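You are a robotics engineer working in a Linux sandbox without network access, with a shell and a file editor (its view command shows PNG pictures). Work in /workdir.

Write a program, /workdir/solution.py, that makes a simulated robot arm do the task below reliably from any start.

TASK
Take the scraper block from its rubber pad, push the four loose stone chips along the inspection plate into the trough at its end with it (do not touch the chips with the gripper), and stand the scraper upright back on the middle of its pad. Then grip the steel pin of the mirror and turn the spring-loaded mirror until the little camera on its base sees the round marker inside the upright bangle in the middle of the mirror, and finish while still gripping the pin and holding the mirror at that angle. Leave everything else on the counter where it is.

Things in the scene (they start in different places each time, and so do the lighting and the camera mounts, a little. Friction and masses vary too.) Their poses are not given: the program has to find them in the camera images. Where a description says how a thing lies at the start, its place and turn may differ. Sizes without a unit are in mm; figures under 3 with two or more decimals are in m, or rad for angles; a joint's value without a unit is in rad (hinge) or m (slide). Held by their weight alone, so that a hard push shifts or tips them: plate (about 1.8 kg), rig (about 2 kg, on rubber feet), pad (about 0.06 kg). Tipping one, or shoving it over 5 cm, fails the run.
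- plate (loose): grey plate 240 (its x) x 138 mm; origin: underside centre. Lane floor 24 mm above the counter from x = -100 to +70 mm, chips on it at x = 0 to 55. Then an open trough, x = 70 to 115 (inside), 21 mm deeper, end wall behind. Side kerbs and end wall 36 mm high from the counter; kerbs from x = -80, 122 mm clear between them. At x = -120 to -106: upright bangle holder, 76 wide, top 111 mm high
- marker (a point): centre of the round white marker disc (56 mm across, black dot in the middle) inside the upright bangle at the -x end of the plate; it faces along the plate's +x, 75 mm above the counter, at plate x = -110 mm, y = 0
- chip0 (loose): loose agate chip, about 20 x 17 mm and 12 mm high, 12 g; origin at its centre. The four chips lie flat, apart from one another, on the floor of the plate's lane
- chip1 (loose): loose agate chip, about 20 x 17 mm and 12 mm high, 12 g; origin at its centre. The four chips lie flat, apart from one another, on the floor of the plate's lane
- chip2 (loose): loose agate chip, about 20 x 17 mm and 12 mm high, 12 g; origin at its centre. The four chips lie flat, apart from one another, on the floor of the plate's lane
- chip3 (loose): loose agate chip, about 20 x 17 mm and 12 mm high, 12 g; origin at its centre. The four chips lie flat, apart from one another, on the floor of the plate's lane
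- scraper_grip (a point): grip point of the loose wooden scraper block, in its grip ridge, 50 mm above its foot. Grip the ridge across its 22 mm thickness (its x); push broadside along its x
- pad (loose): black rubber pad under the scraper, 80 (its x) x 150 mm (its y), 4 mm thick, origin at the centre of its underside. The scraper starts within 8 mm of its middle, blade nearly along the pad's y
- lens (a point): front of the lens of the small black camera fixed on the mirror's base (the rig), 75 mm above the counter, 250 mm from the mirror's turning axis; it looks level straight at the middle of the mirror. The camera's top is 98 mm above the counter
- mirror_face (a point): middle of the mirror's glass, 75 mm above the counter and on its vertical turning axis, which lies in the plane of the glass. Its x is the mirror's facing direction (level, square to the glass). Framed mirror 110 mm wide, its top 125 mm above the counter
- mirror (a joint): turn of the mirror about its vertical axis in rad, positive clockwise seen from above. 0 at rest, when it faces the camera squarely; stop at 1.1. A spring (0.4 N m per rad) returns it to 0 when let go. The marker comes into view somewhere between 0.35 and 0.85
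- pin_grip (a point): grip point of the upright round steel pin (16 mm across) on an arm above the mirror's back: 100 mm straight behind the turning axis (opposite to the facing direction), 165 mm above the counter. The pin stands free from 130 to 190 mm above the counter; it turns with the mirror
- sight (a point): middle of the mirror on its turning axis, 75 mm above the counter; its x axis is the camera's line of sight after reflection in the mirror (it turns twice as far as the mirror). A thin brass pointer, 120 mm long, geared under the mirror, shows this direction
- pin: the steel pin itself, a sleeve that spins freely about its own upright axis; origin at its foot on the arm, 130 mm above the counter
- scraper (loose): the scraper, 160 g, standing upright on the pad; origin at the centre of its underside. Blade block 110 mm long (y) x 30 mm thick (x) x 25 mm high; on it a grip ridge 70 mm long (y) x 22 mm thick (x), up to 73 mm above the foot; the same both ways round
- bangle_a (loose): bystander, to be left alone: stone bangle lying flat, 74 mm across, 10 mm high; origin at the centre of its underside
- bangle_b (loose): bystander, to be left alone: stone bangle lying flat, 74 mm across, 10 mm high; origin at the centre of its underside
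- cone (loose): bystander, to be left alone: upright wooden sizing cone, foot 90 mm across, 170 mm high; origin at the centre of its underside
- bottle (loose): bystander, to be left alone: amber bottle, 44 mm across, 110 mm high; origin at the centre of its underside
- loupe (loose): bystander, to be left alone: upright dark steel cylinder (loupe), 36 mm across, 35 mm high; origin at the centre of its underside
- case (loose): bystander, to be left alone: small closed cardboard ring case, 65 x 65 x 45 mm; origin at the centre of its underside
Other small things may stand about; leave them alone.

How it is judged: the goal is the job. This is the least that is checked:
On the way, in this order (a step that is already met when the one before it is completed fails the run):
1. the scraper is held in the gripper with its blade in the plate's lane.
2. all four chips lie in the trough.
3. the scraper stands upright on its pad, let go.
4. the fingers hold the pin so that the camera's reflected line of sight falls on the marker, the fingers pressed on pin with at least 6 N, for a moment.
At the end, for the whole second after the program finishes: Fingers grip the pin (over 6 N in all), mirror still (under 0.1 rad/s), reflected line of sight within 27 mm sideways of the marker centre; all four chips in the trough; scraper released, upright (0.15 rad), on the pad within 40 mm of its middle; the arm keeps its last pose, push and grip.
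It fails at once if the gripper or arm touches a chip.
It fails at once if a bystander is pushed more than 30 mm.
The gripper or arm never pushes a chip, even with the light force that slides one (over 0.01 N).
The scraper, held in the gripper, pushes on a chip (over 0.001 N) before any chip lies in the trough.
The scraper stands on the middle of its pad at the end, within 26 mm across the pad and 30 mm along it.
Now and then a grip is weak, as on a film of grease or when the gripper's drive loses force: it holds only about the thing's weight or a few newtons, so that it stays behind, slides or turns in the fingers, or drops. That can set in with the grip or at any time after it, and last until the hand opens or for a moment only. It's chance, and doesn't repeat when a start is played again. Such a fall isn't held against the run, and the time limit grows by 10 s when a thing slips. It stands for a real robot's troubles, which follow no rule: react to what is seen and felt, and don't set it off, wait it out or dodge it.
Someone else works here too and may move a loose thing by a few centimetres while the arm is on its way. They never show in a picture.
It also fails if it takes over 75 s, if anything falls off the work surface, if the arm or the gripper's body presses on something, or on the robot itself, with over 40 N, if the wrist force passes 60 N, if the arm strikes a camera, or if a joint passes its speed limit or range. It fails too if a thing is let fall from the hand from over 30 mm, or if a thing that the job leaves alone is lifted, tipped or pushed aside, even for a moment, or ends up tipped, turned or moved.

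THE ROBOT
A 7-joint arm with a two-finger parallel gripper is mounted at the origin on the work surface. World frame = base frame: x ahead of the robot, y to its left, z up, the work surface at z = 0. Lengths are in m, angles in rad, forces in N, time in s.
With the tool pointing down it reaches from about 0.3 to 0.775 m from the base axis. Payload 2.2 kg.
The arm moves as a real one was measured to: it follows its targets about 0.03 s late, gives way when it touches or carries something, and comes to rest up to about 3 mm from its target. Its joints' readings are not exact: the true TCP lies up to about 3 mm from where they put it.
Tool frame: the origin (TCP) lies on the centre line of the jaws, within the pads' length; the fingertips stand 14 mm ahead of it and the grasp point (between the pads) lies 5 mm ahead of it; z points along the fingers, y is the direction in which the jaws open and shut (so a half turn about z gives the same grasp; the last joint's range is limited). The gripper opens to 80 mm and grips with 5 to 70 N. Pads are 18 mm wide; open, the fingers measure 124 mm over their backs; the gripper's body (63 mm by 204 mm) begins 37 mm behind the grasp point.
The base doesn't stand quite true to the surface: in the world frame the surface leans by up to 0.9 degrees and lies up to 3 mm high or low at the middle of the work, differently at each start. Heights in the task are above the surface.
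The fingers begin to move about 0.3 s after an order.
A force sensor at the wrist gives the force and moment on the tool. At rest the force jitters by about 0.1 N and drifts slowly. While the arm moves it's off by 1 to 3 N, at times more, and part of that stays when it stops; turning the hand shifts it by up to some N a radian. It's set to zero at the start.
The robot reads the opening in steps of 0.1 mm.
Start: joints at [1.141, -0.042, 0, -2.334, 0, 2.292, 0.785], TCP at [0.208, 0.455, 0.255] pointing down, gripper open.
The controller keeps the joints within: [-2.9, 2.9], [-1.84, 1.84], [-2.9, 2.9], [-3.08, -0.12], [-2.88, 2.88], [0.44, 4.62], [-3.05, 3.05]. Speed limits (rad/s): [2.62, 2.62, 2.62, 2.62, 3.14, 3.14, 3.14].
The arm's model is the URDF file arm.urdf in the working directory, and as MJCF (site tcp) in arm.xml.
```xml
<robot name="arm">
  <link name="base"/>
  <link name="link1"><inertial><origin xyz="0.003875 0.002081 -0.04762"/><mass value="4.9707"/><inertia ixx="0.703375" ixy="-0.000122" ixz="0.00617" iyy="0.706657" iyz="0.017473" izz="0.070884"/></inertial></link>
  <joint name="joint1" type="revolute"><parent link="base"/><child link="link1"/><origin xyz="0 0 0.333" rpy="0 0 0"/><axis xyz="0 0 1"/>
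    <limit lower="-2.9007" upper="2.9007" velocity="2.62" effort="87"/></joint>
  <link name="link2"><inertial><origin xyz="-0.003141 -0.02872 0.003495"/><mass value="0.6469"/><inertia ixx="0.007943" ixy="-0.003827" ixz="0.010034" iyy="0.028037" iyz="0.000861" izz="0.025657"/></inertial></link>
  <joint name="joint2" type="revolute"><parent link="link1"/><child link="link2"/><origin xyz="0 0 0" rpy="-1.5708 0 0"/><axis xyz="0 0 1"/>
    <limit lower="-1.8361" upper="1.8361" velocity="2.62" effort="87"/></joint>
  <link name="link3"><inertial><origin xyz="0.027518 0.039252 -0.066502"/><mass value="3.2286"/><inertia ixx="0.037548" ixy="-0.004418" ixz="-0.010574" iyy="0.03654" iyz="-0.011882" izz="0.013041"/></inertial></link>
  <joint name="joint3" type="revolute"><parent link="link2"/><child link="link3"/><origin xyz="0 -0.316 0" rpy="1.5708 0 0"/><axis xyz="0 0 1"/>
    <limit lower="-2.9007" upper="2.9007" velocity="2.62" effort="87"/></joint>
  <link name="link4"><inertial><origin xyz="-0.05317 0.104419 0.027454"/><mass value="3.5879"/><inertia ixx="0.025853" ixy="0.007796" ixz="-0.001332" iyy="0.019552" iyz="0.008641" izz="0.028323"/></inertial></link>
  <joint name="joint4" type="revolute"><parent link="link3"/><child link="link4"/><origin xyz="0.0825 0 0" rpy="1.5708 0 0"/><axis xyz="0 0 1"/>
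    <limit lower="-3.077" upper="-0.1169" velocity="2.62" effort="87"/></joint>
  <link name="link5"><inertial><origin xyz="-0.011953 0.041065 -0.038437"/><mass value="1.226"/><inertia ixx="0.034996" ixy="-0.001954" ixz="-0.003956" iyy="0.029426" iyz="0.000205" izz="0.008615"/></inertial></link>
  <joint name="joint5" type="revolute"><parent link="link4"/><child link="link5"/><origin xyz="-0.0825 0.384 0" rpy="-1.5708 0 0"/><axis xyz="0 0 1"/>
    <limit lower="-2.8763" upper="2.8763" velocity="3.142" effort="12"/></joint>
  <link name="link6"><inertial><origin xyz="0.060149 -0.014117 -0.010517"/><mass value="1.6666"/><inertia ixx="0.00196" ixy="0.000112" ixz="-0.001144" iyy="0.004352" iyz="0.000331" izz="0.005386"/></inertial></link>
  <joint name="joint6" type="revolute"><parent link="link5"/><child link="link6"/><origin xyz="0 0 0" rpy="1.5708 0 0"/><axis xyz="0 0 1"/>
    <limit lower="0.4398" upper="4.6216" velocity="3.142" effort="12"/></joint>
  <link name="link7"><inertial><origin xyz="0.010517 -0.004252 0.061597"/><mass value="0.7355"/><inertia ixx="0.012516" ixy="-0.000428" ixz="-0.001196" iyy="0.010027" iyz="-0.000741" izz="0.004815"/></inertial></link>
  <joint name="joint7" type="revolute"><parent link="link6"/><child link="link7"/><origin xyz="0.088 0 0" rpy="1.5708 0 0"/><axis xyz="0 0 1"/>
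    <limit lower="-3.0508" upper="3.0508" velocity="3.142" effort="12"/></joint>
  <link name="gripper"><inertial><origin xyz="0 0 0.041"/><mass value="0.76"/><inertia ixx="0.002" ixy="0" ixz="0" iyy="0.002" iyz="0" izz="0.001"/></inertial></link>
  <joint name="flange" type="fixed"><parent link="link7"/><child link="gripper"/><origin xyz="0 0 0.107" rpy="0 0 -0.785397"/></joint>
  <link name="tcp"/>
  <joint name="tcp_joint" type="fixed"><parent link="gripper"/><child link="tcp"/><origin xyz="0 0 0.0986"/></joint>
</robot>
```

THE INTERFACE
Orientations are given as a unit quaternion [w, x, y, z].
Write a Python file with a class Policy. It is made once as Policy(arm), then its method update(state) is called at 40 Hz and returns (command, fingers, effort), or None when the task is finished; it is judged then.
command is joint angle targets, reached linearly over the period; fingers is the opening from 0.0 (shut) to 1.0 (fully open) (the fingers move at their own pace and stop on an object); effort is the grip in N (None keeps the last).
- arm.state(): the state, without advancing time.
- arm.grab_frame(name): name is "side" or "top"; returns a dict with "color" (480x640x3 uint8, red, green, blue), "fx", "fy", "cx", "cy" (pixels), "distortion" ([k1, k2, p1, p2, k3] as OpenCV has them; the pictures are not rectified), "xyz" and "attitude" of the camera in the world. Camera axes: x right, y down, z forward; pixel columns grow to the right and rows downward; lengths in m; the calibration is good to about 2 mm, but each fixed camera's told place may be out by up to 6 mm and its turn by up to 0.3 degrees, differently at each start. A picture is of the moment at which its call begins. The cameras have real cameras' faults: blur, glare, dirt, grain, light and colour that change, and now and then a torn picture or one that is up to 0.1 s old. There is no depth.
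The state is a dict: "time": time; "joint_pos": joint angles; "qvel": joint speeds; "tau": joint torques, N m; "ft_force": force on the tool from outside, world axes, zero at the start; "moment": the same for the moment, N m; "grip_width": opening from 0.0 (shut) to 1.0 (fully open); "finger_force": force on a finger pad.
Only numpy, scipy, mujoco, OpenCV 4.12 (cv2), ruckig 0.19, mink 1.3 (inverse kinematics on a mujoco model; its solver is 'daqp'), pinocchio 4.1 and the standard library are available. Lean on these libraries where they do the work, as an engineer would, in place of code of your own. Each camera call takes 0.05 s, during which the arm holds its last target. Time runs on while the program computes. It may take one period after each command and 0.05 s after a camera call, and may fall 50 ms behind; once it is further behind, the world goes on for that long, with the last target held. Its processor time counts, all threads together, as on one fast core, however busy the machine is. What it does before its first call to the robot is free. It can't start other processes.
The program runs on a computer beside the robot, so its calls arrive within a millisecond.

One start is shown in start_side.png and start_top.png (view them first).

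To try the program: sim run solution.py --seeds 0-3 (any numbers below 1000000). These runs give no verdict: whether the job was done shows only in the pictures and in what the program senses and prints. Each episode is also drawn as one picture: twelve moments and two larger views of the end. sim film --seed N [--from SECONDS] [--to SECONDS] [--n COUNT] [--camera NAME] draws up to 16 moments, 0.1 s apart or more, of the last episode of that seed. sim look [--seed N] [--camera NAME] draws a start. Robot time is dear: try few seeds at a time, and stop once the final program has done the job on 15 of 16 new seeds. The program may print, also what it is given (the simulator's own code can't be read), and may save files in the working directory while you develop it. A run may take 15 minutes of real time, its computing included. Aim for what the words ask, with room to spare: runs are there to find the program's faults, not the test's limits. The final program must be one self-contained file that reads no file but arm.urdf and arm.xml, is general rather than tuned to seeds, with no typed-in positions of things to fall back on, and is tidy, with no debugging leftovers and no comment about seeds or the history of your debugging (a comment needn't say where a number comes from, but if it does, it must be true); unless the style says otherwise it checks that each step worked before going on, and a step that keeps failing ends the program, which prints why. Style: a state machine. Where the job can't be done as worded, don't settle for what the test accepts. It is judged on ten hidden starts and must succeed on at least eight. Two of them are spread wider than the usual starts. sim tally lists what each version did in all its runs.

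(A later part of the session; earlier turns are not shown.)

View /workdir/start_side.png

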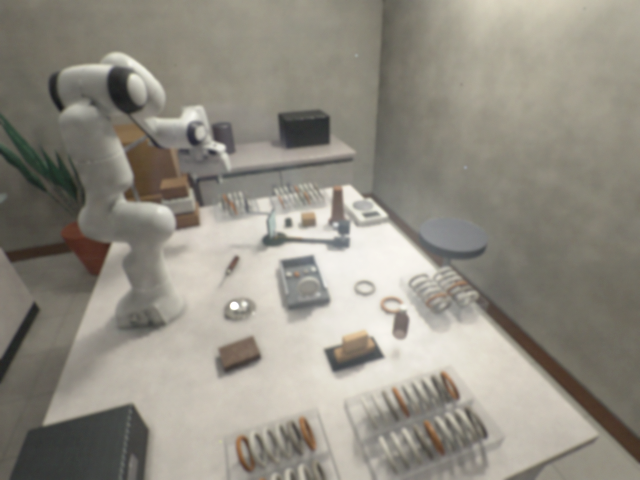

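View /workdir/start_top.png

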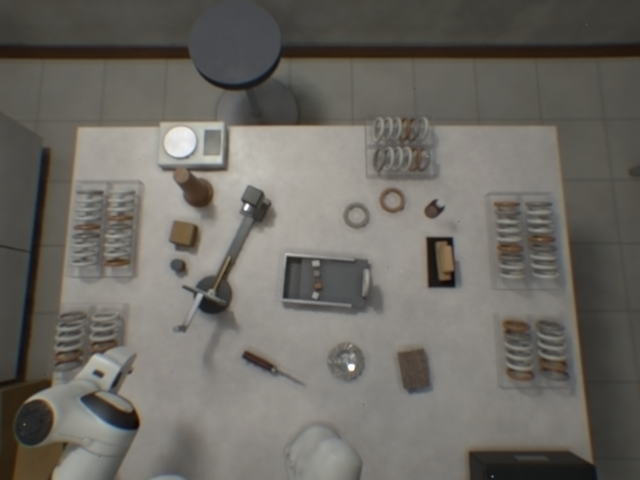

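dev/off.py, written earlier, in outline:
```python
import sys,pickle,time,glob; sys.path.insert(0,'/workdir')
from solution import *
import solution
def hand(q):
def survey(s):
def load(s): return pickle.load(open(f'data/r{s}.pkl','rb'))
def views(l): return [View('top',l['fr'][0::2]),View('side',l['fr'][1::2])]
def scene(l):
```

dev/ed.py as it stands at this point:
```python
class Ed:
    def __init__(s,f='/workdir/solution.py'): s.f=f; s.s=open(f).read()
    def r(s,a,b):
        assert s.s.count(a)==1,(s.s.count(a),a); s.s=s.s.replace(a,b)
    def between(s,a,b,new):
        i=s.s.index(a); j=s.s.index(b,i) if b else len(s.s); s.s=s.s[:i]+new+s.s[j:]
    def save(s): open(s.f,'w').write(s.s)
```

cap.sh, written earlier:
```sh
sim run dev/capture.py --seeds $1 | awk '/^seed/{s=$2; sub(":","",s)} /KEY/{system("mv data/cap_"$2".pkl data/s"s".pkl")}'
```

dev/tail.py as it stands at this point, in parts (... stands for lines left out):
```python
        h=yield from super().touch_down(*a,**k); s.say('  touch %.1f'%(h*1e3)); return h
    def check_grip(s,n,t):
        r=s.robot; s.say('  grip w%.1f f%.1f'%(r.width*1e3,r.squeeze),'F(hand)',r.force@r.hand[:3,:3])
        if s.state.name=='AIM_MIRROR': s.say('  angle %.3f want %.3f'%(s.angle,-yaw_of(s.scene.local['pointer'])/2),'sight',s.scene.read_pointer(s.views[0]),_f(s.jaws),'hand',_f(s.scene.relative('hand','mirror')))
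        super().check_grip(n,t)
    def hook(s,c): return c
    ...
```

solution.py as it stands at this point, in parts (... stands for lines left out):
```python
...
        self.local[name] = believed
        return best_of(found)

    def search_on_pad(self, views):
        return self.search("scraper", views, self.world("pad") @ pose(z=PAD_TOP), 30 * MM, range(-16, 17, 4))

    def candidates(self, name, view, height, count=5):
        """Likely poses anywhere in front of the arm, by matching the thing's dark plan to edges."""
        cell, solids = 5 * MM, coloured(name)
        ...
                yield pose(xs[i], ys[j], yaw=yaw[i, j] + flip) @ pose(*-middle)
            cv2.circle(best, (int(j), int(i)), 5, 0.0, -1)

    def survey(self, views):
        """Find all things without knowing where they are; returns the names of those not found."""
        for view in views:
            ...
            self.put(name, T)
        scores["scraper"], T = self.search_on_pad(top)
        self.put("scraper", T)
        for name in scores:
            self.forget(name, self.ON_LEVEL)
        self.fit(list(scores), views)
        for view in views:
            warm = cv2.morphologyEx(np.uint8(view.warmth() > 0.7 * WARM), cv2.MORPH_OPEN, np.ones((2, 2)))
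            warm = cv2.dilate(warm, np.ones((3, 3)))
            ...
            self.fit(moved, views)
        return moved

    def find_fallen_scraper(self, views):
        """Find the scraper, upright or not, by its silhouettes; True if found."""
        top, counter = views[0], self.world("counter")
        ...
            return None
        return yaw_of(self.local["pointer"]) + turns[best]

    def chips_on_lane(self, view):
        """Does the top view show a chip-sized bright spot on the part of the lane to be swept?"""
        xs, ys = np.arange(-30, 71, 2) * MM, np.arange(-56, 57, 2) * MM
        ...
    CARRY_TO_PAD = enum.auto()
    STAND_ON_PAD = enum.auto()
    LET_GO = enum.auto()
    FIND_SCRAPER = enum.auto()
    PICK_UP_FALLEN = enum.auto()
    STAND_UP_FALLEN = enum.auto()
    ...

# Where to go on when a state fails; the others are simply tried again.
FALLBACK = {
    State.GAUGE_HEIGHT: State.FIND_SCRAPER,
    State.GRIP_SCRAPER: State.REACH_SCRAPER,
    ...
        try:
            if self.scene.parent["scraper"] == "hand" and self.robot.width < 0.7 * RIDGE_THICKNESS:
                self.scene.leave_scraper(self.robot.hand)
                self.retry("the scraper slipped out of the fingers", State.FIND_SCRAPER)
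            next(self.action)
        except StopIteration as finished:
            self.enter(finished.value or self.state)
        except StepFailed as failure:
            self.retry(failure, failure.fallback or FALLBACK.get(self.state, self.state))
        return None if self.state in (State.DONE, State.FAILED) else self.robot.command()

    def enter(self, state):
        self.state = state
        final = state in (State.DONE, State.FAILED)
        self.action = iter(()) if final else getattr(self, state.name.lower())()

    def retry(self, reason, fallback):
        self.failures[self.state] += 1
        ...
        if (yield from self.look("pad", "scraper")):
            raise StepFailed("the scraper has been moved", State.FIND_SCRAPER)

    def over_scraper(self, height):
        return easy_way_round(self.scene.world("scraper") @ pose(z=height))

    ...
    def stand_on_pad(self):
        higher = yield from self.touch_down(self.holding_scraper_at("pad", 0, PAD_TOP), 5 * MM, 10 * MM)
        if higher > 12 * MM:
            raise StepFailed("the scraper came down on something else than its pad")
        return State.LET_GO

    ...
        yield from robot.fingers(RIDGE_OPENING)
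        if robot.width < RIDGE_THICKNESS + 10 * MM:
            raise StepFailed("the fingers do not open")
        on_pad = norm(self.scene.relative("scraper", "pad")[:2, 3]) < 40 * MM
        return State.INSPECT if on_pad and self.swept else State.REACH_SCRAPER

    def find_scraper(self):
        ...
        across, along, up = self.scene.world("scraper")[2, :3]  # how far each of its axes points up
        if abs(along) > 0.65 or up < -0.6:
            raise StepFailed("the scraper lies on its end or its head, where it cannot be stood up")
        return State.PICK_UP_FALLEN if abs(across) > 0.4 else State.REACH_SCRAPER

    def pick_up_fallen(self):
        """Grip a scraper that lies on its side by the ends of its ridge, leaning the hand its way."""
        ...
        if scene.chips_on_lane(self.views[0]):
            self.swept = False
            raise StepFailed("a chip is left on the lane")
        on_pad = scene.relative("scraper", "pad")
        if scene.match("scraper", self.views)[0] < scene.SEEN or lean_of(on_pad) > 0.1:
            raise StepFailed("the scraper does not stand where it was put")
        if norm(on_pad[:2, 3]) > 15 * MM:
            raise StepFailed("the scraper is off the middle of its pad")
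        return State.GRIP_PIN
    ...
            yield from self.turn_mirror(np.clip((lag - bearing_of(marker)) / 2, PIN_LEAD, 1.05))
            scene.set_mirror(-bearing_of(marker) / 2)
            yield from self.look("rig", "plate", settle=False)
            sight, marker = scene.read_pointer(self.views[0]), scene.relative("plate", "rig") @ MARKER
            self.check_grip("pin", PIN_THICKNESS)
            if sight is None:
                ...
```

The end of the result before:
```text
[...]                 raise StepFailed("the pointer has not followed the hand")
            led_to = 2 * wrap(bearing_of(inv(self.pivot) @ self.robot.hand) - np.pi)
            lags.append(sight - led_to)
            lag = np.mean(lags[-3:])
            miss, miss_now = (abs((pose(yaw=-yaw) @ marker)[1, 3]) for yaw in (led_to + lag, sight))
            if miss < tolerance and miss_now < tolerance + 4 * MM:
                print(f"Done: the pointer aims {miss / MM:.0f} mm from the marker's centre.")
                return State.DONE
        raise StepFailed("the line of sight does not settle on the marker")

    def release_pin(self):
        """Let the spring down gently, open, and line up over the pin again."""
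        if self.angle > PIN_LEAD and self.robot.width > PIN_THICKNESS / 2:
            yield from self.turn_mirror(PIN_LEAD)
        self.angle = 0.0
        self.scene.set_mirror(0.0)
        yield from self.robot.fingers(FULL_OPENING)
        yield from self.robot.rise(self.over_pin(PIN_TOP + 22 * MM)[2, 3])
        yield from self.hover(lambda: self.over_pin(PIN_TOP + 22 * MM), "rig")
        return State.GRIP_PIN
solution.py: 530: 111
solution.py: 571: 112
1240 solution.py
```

```bash
cd /workdir; export OPENBLAS_NUM_THREADS=1; cat > dev/v4.py <<'E'
from off import *
log,L=load(22);I=[]
for l in L[:2]:
    v=views(l);sc=Scene();sc.set_arm(Q0,hand(Q0));print(sc.survey(v))
    I.append(np.hstack([draw(sc,w) for w in v]))
    print(np.array([sc.match(n,[w])[0] for n in('rig','plate','pad','scraper') for w in v]))
    sc.local['scraper']=OUT_OF_SIGHT
    for T in sc.candidates('pad',v[0],.004): print(coordinates(T),sc.search('pad',v[:1],T,.015,range(-4,5,2)).score)
cv2.imwrite('pics/a.png',np.vstack(I))
E
python3 dev/v4.py
```

View /workdir/pics/a.png

```text
['scraper']
[0.9  0.88 0.94 0.65 0.61 0.68 0.25 0.25]
[ 0.37 -0.28  0.    1.12  0.    0.  ] 0.6122518686147836
[ 0.66 -0.61  0.    0.    0.    0.  ] 0.49718176234852185
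[0.75 0.33 0.   1.95 0.   0.  ] 0.62011549689553
[0.63 0.56 0.   1.54 0.   0.  ] 0.4896859255704013
[0.74 0.31 0.   1.54 0.   0.  ] 0.5967347405173562
[]
[0.91 0.86 0.96 0.68 0.62 0.89 0.43 0.74]
[ 0.37 -0.28  0.    1.12  0.    0.  ] 0.6014316998995267
[ 0.66 -0.61  0.    0.    0.    0.  ] 0.4982715519991788
[0.75 0.33 0.   1.88 0.   0.  ] 0.6255097822709517
[0.59 0.56 0.   1.54 0.   0.  ] 0.48415334408099836
[0.63 0.56 0.   1.54 0.   0.  ] 0.4898401173678311
```

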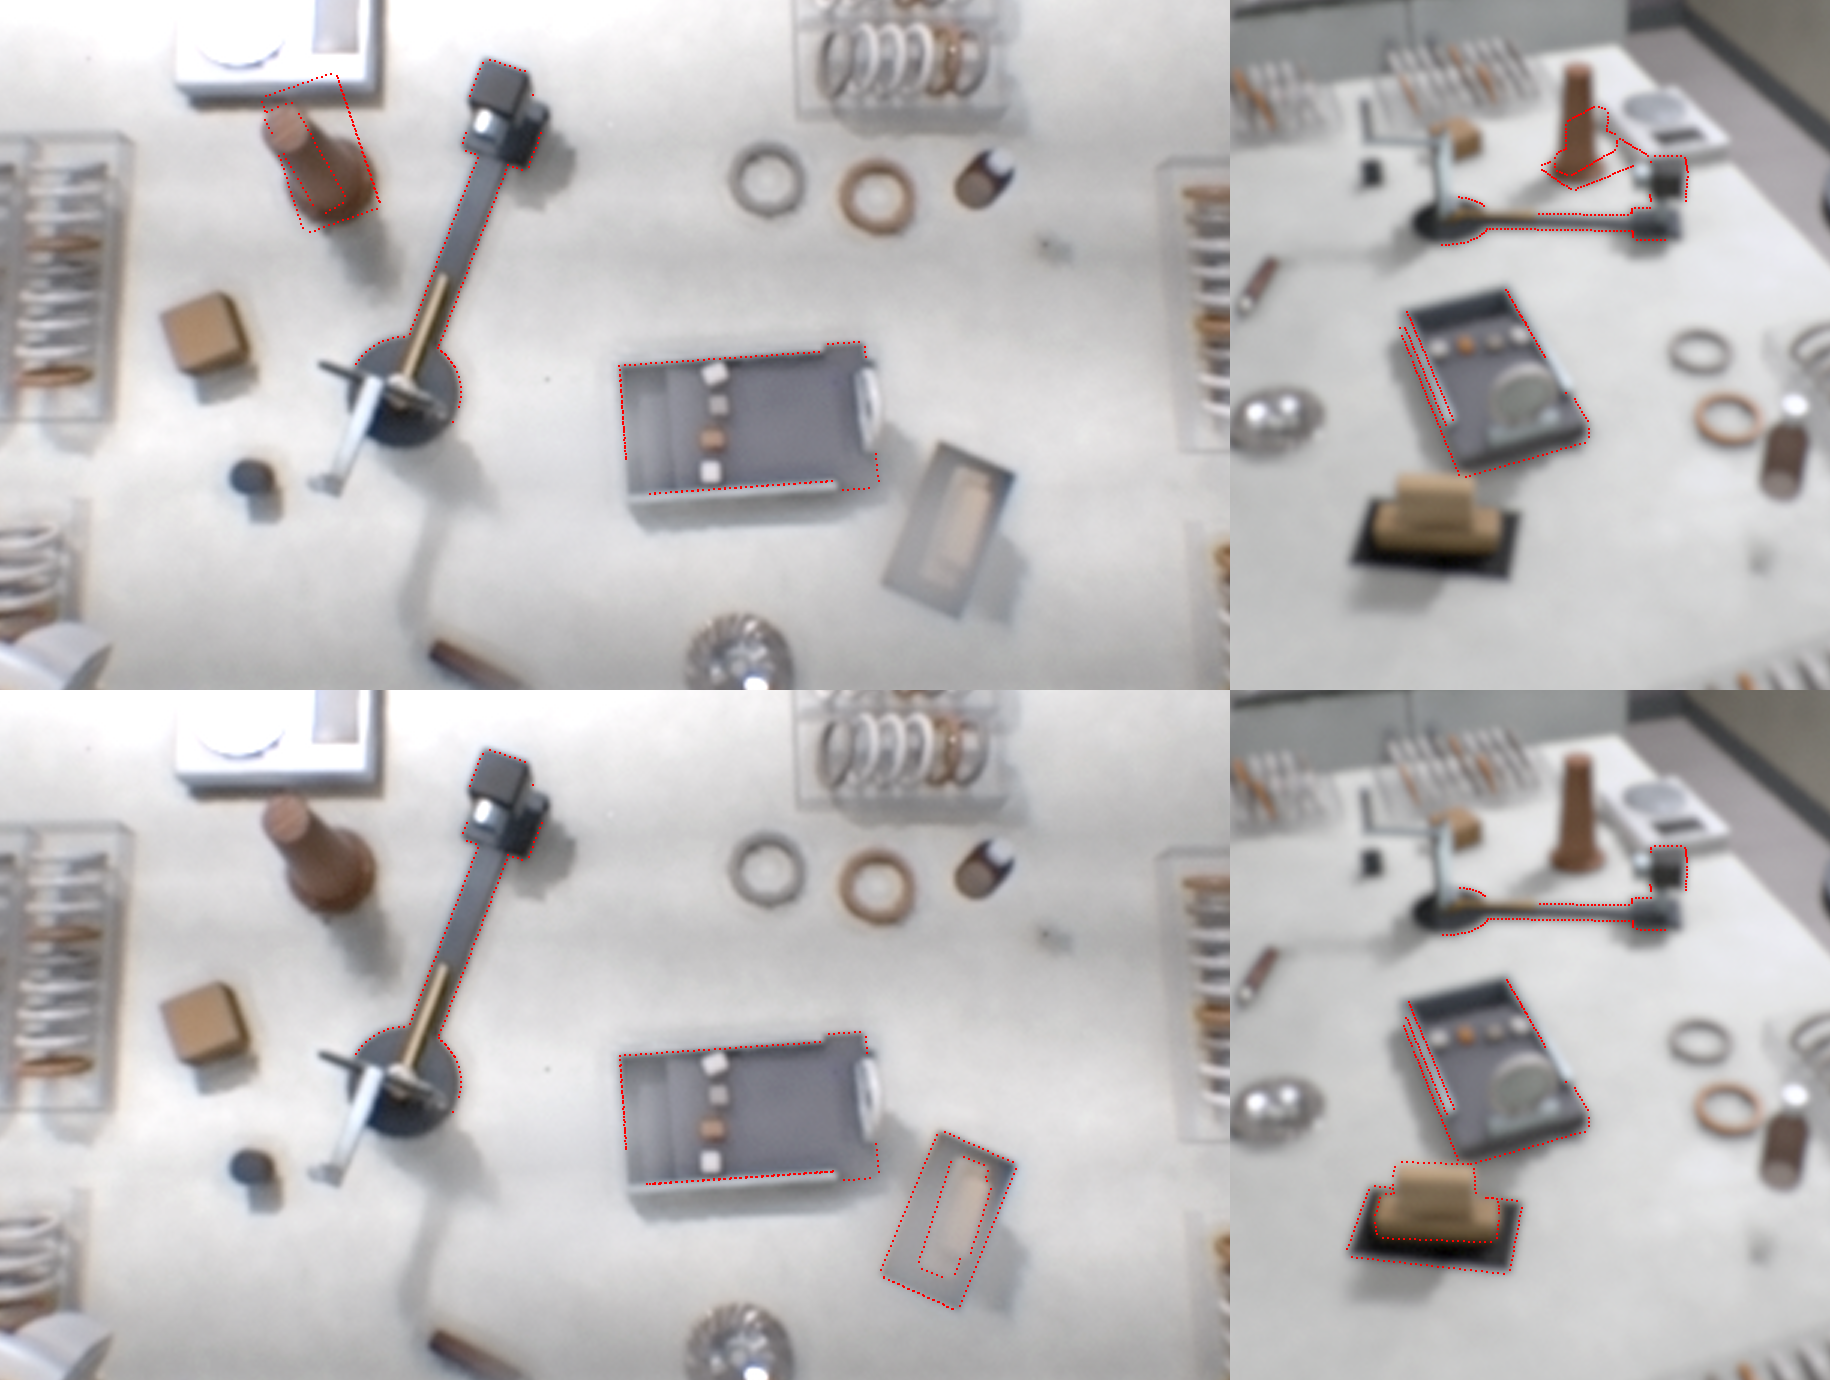

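```bash
cd /workdir; export OPENBLAS_NUM_THREADS=1; python3 - <<'E'
import sys; sys.path.insert(0,'dev')
from ed import Ed
e=Ed()
e.between("    def survey(self, views)","        for name in scores:\n",'''    def try_candidate(self, name, views, T):
        """Refine a candidate in each view in turn, as the cameras do not agree yet; top view last."""
        scores = []
        for view in reversed(views):
            score, self_pose = self.search(name, [view], T, 18 * MM, range(-4, 5, 2))
            scores.append(score)
            if name == "pad":  # it is known by the scraper on it, too
                self.put(name, self_pose)
                scores.append(self.search_on_pad([view], (-5, 0, 5)).score)
        return Match(np.mean(scores), self_pose)

    def survey(self, views):
        """Find all things without knowing where they are; returns the names of those not found."""
        for view in views:
            self.local[view.name] = view.told_pose
        scores = {}
        for name, height in (("rig", 8 * MM), ("plate", 30 * MM), ("pad", PAD_TOP)):
            # Glare can wash a thing out in either view, so both put up candidates.
            scores[name], T = best_of(self.try_candidate(name, views, T)
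                                      for view in views for T in self.candidates(name, view, height))
            self.put(name, T)
            self.forget(name, self.ON_LEVEL)
        self.fit(["rig", "plate"], views)
        scores["scraper"], T = self.search_on_pad(views[:1])
        self.put("scraper", T)
        self.forget("scraper", self.ON_LEVEL)
        self.fit(["pad", "scraper"], views)
        scores["scraper"] = self.match("scraper", views)[0]
'''.replace("self_pose","found").replace('scores["scraper"], T = self.search_on_pad(views[:1])\n        self.put("scraper", T)','self.put("scraper", self.search_on_pad(views[:1]).pose)'))
e.r('''        for name in scores:
            self.forget(name, self.ON_LEVEL)
        self.fit(list(scores), views)
''','')
e.r('''    def search_on_pad(self, views):
        return self.search("scraper", views, self.world("pad") @ pose(z=PAD_TOP), 30 * MM, range(-16, 17, 4))''','''    def search_on_pad(self, views, reach=15 * MM, degrees=range(-16, 17, 4)):
        return self.search("scraper", views, self.world("pad") @ pose(z=PAD_TOP), reach, degrees)''')
e.r("([view], (-5, 0, 5))","([view], degrees=(-5, 0, 5))")
e.r("height, count=5)","height, count=4)")
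e.between("    def find_fallen_scraper","    def chips_on_lane",'''    def ray_to_wood(self, view):
        """The ray, in the counter's frame, to the biggest new patch of wood near the scraper's last place."""
        wood = np.uint8((view.warmth() > WARM) & ~self.warm_clutter[view.name])
        wood = cv2.morphologyEx(wood, cv2.MORPH_OPEN, np.ones((6, 6)))
        _, _, stats, middles = cv2.connectedComponentsWithStats(wood)
        last_place = view.project(self.world(view.name), [self.world("scraper")[:3, 3]])
        areas = np.where(norm(middles - last_place, axis=1) < 110, stats[:, cv2.CC_STAT_AREA], 0)[1:]
        pixel = middles[1 + areas.argmax()] if areas.any() else last_place
        return view.rays(self.relative(view.name, "counter"), pixel)[0]

    def find_fallen_scraper(self, views):
        """Find the scraper, upright or not, by its silhouettes; True if found."""
        counter, camera = self.world("counter"), self.relative("top", "counter")[:3, 3]
        ray = self.ray_to_wood(views[0])

        def middle_at(height):
            return camera + ray * (height * MM - camera[2]) / ray[2]

        def placed(guess):
            return counter @ pose(*guess) @ pose(z=-30 * MM)

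        def overlap(T):
            return np.mean([silhouette.overlap(T) for silhouette in silhouettes])

        def fit_way(height, pitch, roll, flat):
            guesses = [np.r_[middle_at(height), yaw, pitch, roll] for yaw in np.radians(range(0, 360, 12))]
            start = max(guesses, key=lambda guess: overlap(placed(guess)))
            steps = np.diag([5 * MM, 5 * MM, 8 * MM, 0.1, 0.25, 0.15])[[0, 1, 3] if flat else slice(None)]
            options = dict(initial_simplex=np.eye(len(steps) + 1, len(steps)), maxfev=25 * len(steps))
            result = optimize.minimize(lambda x: -overlap(placed(start + x @ steps)), np.zeros(len(steps)),
                                       method="Nelder-Mead", options=options)
            # A free pose always fits a little better than a flat one, so it has to be clearly better.
            return Match(-result.fun - (0 if flat else 0.05), placed(start + result.x @ steps))

        believed, self.local["scraper"] = self.local["scraper"], OUT_OF_SIGHT
        silhouettes = [Silhouette(self, view, apply(counter, middle_at(35))) for view in views]
        self.local["scraper"] = believed
        fits, enough = [fit_way(*way) for way in RESTING_WAYS], 0.65
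        on_pad = self.search_on_pad(views, reach=30 * MM)
        if on_pad.score > 0.5:  # its edges vouch for this pose even where glare spoils a silhouette
            fits.append(Match(max(overlap(on_pad.pose) + 0.1, enough), on_pad.pose))
        best = best_of(fits)
        if best.score < enough:
            return False
        self.put("scraper", best.pose)
        self.forget("scraper", 0.2 * self.ON_LEVEL)
        self.fit(["scraper"], views[:1])
        self.loosen("scraper", [0, 0, 2 * MM, 0, 0, 0])
        return True

    def read_pointer(self, views):
        """The reflected line of sight's bearing on the rig, from the brass pointer; None if unseen."""
        (top, side), step = views, 0.25 * MM
        ys, turns = np.arange(-50 * MM, 50 * MM, step), np.arange(-0.3, 0.3, 0.002)
        bright, yellow = np.array([0.3, 0.6, 0.1]), np.array([0.5, 0.5, -1.0])
        # Over the dark base the pointer is a bright line. Beyond, only its hue tells it from shadows.
        # Each cue: view, weighted colour mix, stretch of the pointer and its blur in mm.
        cues = ((top, 7 * bright, (22, 48), 3), (top, 80 * yellow, (60, 118), 3),
                (side, 15 * yellow, (30, 115), 5))
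        score = np.zeros(len(turns))
        for view, mix, stretch, blur in cues:
            xs, sigma = np.arange(*stretch, 1.5) * MM, blur * MM / step
            photo = view.sample(self.plan_pixels(view, "pointer", xs, ys, 18 * MM)) @ mix
            ridge = -ndimage.gaussian_filter1d(photo, sigma, order=2, mode="nearest") * sigma ** 2
            columns = np.rint((np.outer(np.tan(turns), xs) - ys[0]) / step).astype(int)
            score += ridge[np.arange(len(xs)), columns].mean(1)
        return yaw_of(self.local["pointer"]) + turns[score.argmax()] if score.max() > 0.5 else None

''')
e.r("scene.read_pointer(self.views[0])","scene.read_pointer(self.views)")
e.r('''        return State.PICK_UP_FALLEN if abs(across) > 0.4 else State.REACH_SCRAPER
''','''        if abs(across) > 0.4:
            return State.PICK_UP_FALLEN
        return State.INSPECT if self.swept and self.scraper_is_home(10 * MM) else State.REACH_SCRAPER
''')
e.r('''    def over_scraper(self''','''    def scraper_is_home(self, tolerance):
        on_pad = self.scene.relative("scraper", "pad")
        return norm(on_pad[:2, 3]) < tolerance and lean_of(on_pad) < 0.1

    def over_scraper(self''')
e.r('''        on_pad = norm(self.scene.relative("scraper", "pad")[:2, 3]) < 40 * MM
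        return State.INSPECT if on_pad and self.swept else''','''        return State.INSPECT if self.swept and self.scraper_is_home(40 * MM) else''')
e.r('''        on_pad = scene.relative("scraper", "pad")
        if scene.match("scraper", self.views)[0] < scene.SEEN or lean_of(on_pad) > 0.1:''','''        if scene.match("scraper", self.views)[0] < scene.SEEN:''')
e.r("        if norm(on_pad[:2, 3]) > 15 * MM:","        if not self.scraper_is_home(15 * MM):")
e.r("self.enter(finished.value or self.state)","self.enter(finished.value)")
e.r('''                self.retry("the scraper slipped out of the fingers", State.FIND_SCRAPER)
''','''                raise StepFailed("the scraper slipped out of the fingers", State.FIND_SCRAPER)
''')
e.r('''        final = state in (State.DONE, State.FAILED)
        self.action = iter(()) if final else getattr(self, state.name.lower())()
''','''        final = state in (State.DONE, State.FAILED)
        self.action = None if final else getattr(self, state.name.lower())()
''')
e.r("        return None if self.state in (State.DONE, State.FAILED) else self.robot.command()","        return self.robot.command() if self.action else None")
e.r("    def enter(self, state):\n",'    def enter(self, state):\n        """Each state runs as the generator method of the same name."""\n')
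e.r("something else than its pad","something other than its pad")
e.save()
E
sed -i 's/read_pointer(s.views\[0\])/read_pointer(s.views)/' dev/tail.py; sed -i 's/range(4)\]/range(3)]/' dev/capture.py; bash dev/cap.sh 30-59
cat > dev/c10.py <<'E'
from off import *
import types
from multiprocessing import Pool
def job(s):
    t=time.process_time()
    if s<0: v=views(load(22)[1][-s-1]);sc=Scene();sc.set_arm(Q0,hand(Q0));m=sc.survey(v)
    else: sc,v,m=survey(s)
    t=time.process_time()-t
    return '%d %s %s %s ang %.2f %s %s %.1fs'%(s,m,np.array([sc.match(n,[w])[0] for n in('rig','plate','pad','scraper') for w in v]),(sc.relative('scraper','pad')[:2,3]*1e3).round(),-bearing_of(sc.relative('plate','rig')@MARKER)/2,sc.chips_on_lane(v[0]),sc.track(('rig','plate','pad','scraper'),v),t),cv2.resize(draw(sc,v[0],k=2),(400,224),interpolation=cv2.INTER_AREA)
R=Pool(4).map(job,[*range(16),-1,-2,*range(30,60)]);print(*[r[0] for r in R],sep='\n');I=[r[1] for r in R[-30:]]
cv2.imwrite('pics/a.png',np.vstack([np.hstack(I[i:i+5]) for i in range(0,30,5)]))
m=types.ModuleType('m');exec(open('solution.py').read().replace('yaw_of(self.local["pointer"]) + turns[score.argmax()] if score.max() > 0.5 else None',"np.array([turns[score.argmax()]*1e3,score.max()])"),m.__dict__)
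for s in(3,4,5,6,7,8,10,11,12,14,20,21,22,23,24,25):
    l=load(s)[1][-1];sc=scene(l);v=views(l);a=m.Scene.read_pointer(sc,v);g=[x for x in load(s)[1] if x['state']=='GRIP_PIN'][-1];print(s,a,'absent:',m.Scene.read_pointer(sc,views(g))[1].round(2))
E
python3 dev/c10.py; python3 - <<'E'
import sys; sys.path.insert(0,'dev')
from off import *
for a in "22:I 23 e12 e10:1 d10 d12 d13 e10 e12:1 e13 f12 f14 f14:1 f15".split():
    s,k=(a+':0').split(':')[:2];log,L=load(s); l=[l for l in L if l['state']==('INSPECT' if k=='I' else 'FIND_SCRAPER')][0 if k=='I' else int(k)]; sc=scene(l);v=views(l)
    s0=Scene();s0.set_arm(Q0,hand(Q0));s0.survey(views(L[0]));sc.warm_clutter=s0.warm_clutter
    print(a,'%.2f'%sc.search_on_pad(v,.03).score,sc.find_fallen_scraper(v),sc.relative('scraper','pad')[:3,3]*1e3,'%.2f'%lean_of(sc.local['scraper']))
E
```

View /workdir/pics/a.png

```text
0 [] [0.79 0.92 0.93 0.95 0.97 0.91 0.95 0.79] [ 4. -5.] ang 0.67 True [] 2.2s
1 [] [0.95 0.94 0.96 0.62 0.98 0.93 0.94 0.85] [-3.  4.] ang 0.54 True [] 2.1s
2 [] [0.97 0.87 0.96 0.7  0.97 0.91 0.94 0.75] [-1.  2.] ang 0.59 True [] 2.1s
3 [] [0.95 0.86 0.91 0.68 0.97 0.92 0.97 0.83] [-0.  0.] ang 0.55 True [] 2.2s
4 [] [0.93 0.93 0.97 0.88 0.99 0.79 0.89 0.68] [-3.  4.] ang 0.54 True [] 2.1s
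5 [] [0.95 0.84 0.94 0.53 0.97 0.85 0.96 0.67] [-1.  6.] ang 0.46 True [] 2.1s
6 [] [0.94 0.93 0.97 0.64 0.99 0.96 0.94 0.84] [-6.  6.] ang 0.62 True [] 2.2s
7 [] [0.93 0.91 0.96 0.88 0.97 0.92 0.94 0.7 ] [-4. -1.] ang 0.62 True [] 2.0s
8 [] [0.95 0.92 0.98 0.55 0.99 0.96 0.76 0.9 ] [-4. -3.] ang 0.63 True [] 2.0s
9 [] [0.95 0.88 0.91 0.76 0.96 0.89 0.92 0.7 ] [-4.  4.] ang 0.62 True [] 2.2s
10 [] [0.95 0.95 0.94 0.84 0.99 0.96 0.97 0.9 ] [1. 4.] ang 0.62 True [] 2.0s
11 [] [0.93 0.92 0.94 0.85 0.96 0.93 0.82 0.76] [-2. -1.] ang 0.57 True [] 2.1s
12 [] [0.95 0.95 0.99 0.68 0.98 0.96 0.82 0.93] [-5. -3.] ang 0.58 True [] 2.0s
13 [] [0.93 0.93 0.96 0.94 0.98 0.96 0.93 0.79] [-6. -1.] ang 0.46 True [] 2.0s
14 [] [0.94 0.91 0.89 0.39 0.98 0.96 0.78 0.81] [1. 2.] ang 0.59 True [] 2.0s
15 [] [0.95 0.94 0.96 0.63 0.98 0.96 0.78 0.84] [-2.  5.] ang 0.59 True [] 2.1s
-1 [] [0.9  0.88 0.95 0.64 0.62 0.89 0.42 0.75] [ 0. -2.] ang 0.64 True [] 2.2s
-2 [] [0.9  0.87 0.95 0.64 0.62 0.9  0.43 0.74] [ 0. -2.] ang 0.64 True [] 2.1s
30 [] [0.97 0.92 0.98 0.35 0.99 0.95 0.88 0.88] [ 4. -1.] ang 0.59 True [] 2.1s
31 [] [0.95 0.86 0.97 0.22 0.98 0.87 0.84 0.63] [ 3. -3.] ang 0.53 True [] 2.1s
32 [] [0.91 0.91 0.98 0.97 0.97 0.93 0.89 0.74] [0. 5.] ang 0.68 True [] 2.1s
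33 [] [0.94 0.92 0.96 0.72 0.98 0.94 0.94 0.78] [-4. -2.] ang 0.64 True [] 2.1s
34 [] [0.96 0.94 0.96 0.49 0.99 0.96 0.89 0.91] [ 2. -3.] ang 0.70 True [] 2.2s
35 [] [0.94 0.92 0.97 0.68 0.99 0.97 0.79 0.82] [ 4. -2.] ang 0.61 True [] 2.1s
36 [] [0.91 0.95 0.97 0.89 0.98 0.8  0.78 0.73] [1. 5.] ang 0.71 True [] 2.1s
37 [] [0.92 0.92 0.96 0.86 0.96 0.9  0.84 0.72] [-4. -4.] ang 0.48 True [] 2.1s
38 [] [0.95 0.92 0.96 0.43 0.99 0.95 0.83 0.77] [2. 2.] ang 0.64 True [] 2.1s
39 [] [0.82 0.95 0.92 0.77 0.96 0.97 0.71 0.81] [-2. -3.] ang 0.58 True [] 2.1s
40 [] [0.94 0.92 0.96 0.97 0.98 0.91 0.94 0.78] [ 1. -5.] ang 0.59 True [] 2.1s
41 [] [0.88 0.92 0.96 0.61 0.97 0.95 0.75 0.84] [-2. -1.] ang 0.58 True [] 2.0s
42 [] [0.92 0.87 0.97 0.52 0.98 0.94 0.85 0.86] [0. 4.] ang 0.56 True [] 2.1s
43 [] [0.96 0.95 0.95 0.84 0.99 0.93 0.93 0.83] [-4. -2.] ang 0.54 True [] 2.1s
44 [] [0.94 0.83 0.89 0.7  0.96 0.91 0.94 0.74] [5. 5.] ang 0.56 True [] 2.1s
45 [] [0.94 0.92 0.95 0.55 0.99 0.94 0.96 0.85] [2. 1.] ang 0.58 True [] 2.1s
46 [] [0.93 0.91 0.96 0.39 0.99 0.95 0.9  0.87] [ 4. -4.] ang 0.63 True [] 2.1s
47 [] [0.87 0.89 0.91 0.83 0.98 0.93 0.97 0.81] [1. 3.] ang 0.69 True [] 2.1s
48 [] [0.93 0.82 0.94 0.68 0.96 0.91 0.81 0.58] [-1. -1.] ang 0.62 True [] 2.1s
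49 [] [0.97 0.86 0.96 0.68 0.98 0.9  0.93 0.77] [-2.  3.] ang 0.69 True [] 2.1s
50 [] [0.96 0.94 0.98 0.45 0.99 0.98 0.89 0.94] [-3. -4.] ang 0.52 True [] 2.1s
51 [] [0.95 0.91 0.93 0.8  0.98 0.93 0.88 0.78] [-3.  3.] ang 0.62 True [] 2.0s
52 [] [0.94 0.92 0.98 0.82 0.98 0.97 0.88 0.92] [-4. -5.] ang 0.55 True [] 2.0s
53 [] [0.95 0.92 0.99 0.72 0.98 0.97 0.64 0.84] [1. 1.] ang 0.62 True [] 2.1s
54 [] [0.92 0.96 0.95 0.38 0.99 0.97 0.9  0.76] [-6. -2.] ang 0.53 True [] 2.1s
55 [] [0.95 0.93 0.96 0.81 0.98 0.91 0.86 0.7 ] [-5. -2.] ang 0.64 True [] 2.0s
56 [] [0.95 0.96 0.97 0.57 0.97 0.93 0.94 0.86] [ 3. -4.] ang 0.55 True [] 2.1s
57 [] [0.95 0.92 0.95 0.88 0.98 0.93 0.89 0.71] [2. 6.] ang 0.61 True [] 2.1s
58 [] [0.95 0.88 0.98 0.64 0.99 0.93 0.92 0.71] [ 3. -1.] ang 0.63 True [] 2.0s
59 [] [0.9  0.89 0.92 0.83 0.97 0.91 0.88 0.75] [-5.  0.] ang 0.63 True [] 2.0s
3 [-18.     3.22] absent: 0.05
4 [2.   1.84] absent: 0.08
5 [-14.     1.44] absent: 0.06
6 [-6.    2.27] absent: 0.05
7 [-12.     3.07] absent: 0.34
8 [-14.     2.15] absent: 0.3
10 [14.    1.95] absent: 0.07
11 [14.    1.26] absent: 0.04
12 [-14.     3.03] absent: 0.08
14 [6.   2.18] absent: 0.03
20 [14.    1.53] absent: 0.34
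21 [-2.    3.14] absent: 0.05
22 [-10.     3.25] absent: 0.22
23 [-8.    2.55] absent: 0.08
24 [0.   3.21] absent: 0.09
25 [-10.     2.78] absent: 0.47
22:I 0.62 True [0.89 0.73 4.  ] 0.00
23 0.79 True [-4.29 -0.92  3.99] 0.00
e12 0.86 True [-5.28 -2.97  3.98] 0.00
e10:1 0.05 True [174.47 105.55  24.  ] 0.00
d10 0.04 True [-37.46 132.34  17.07] 1.64
d12 0.24 True [101.84  25.88  17.07] 1.64
d13 0.08 True [ 317.19 -112.31   24.43] 0.77
e10 0.04 True [-58.88 133.97  17.07] 1.64
e12:1 0.04 True [114.07 -21.13  10.63] 0.99
e13 0.07 True [ 289.16 -137.77   40.07] 1.64
f12 0.21 True [101.62  -4.98  17.07] 1.64
f14 0.13 True [65.94 -7.62 17.07] 1.64
f14:1 0.07 True [136.2  178.66  24.  ] 0.00
f15 0.11 True [-45.57  83.49  40.07] 1.64
```

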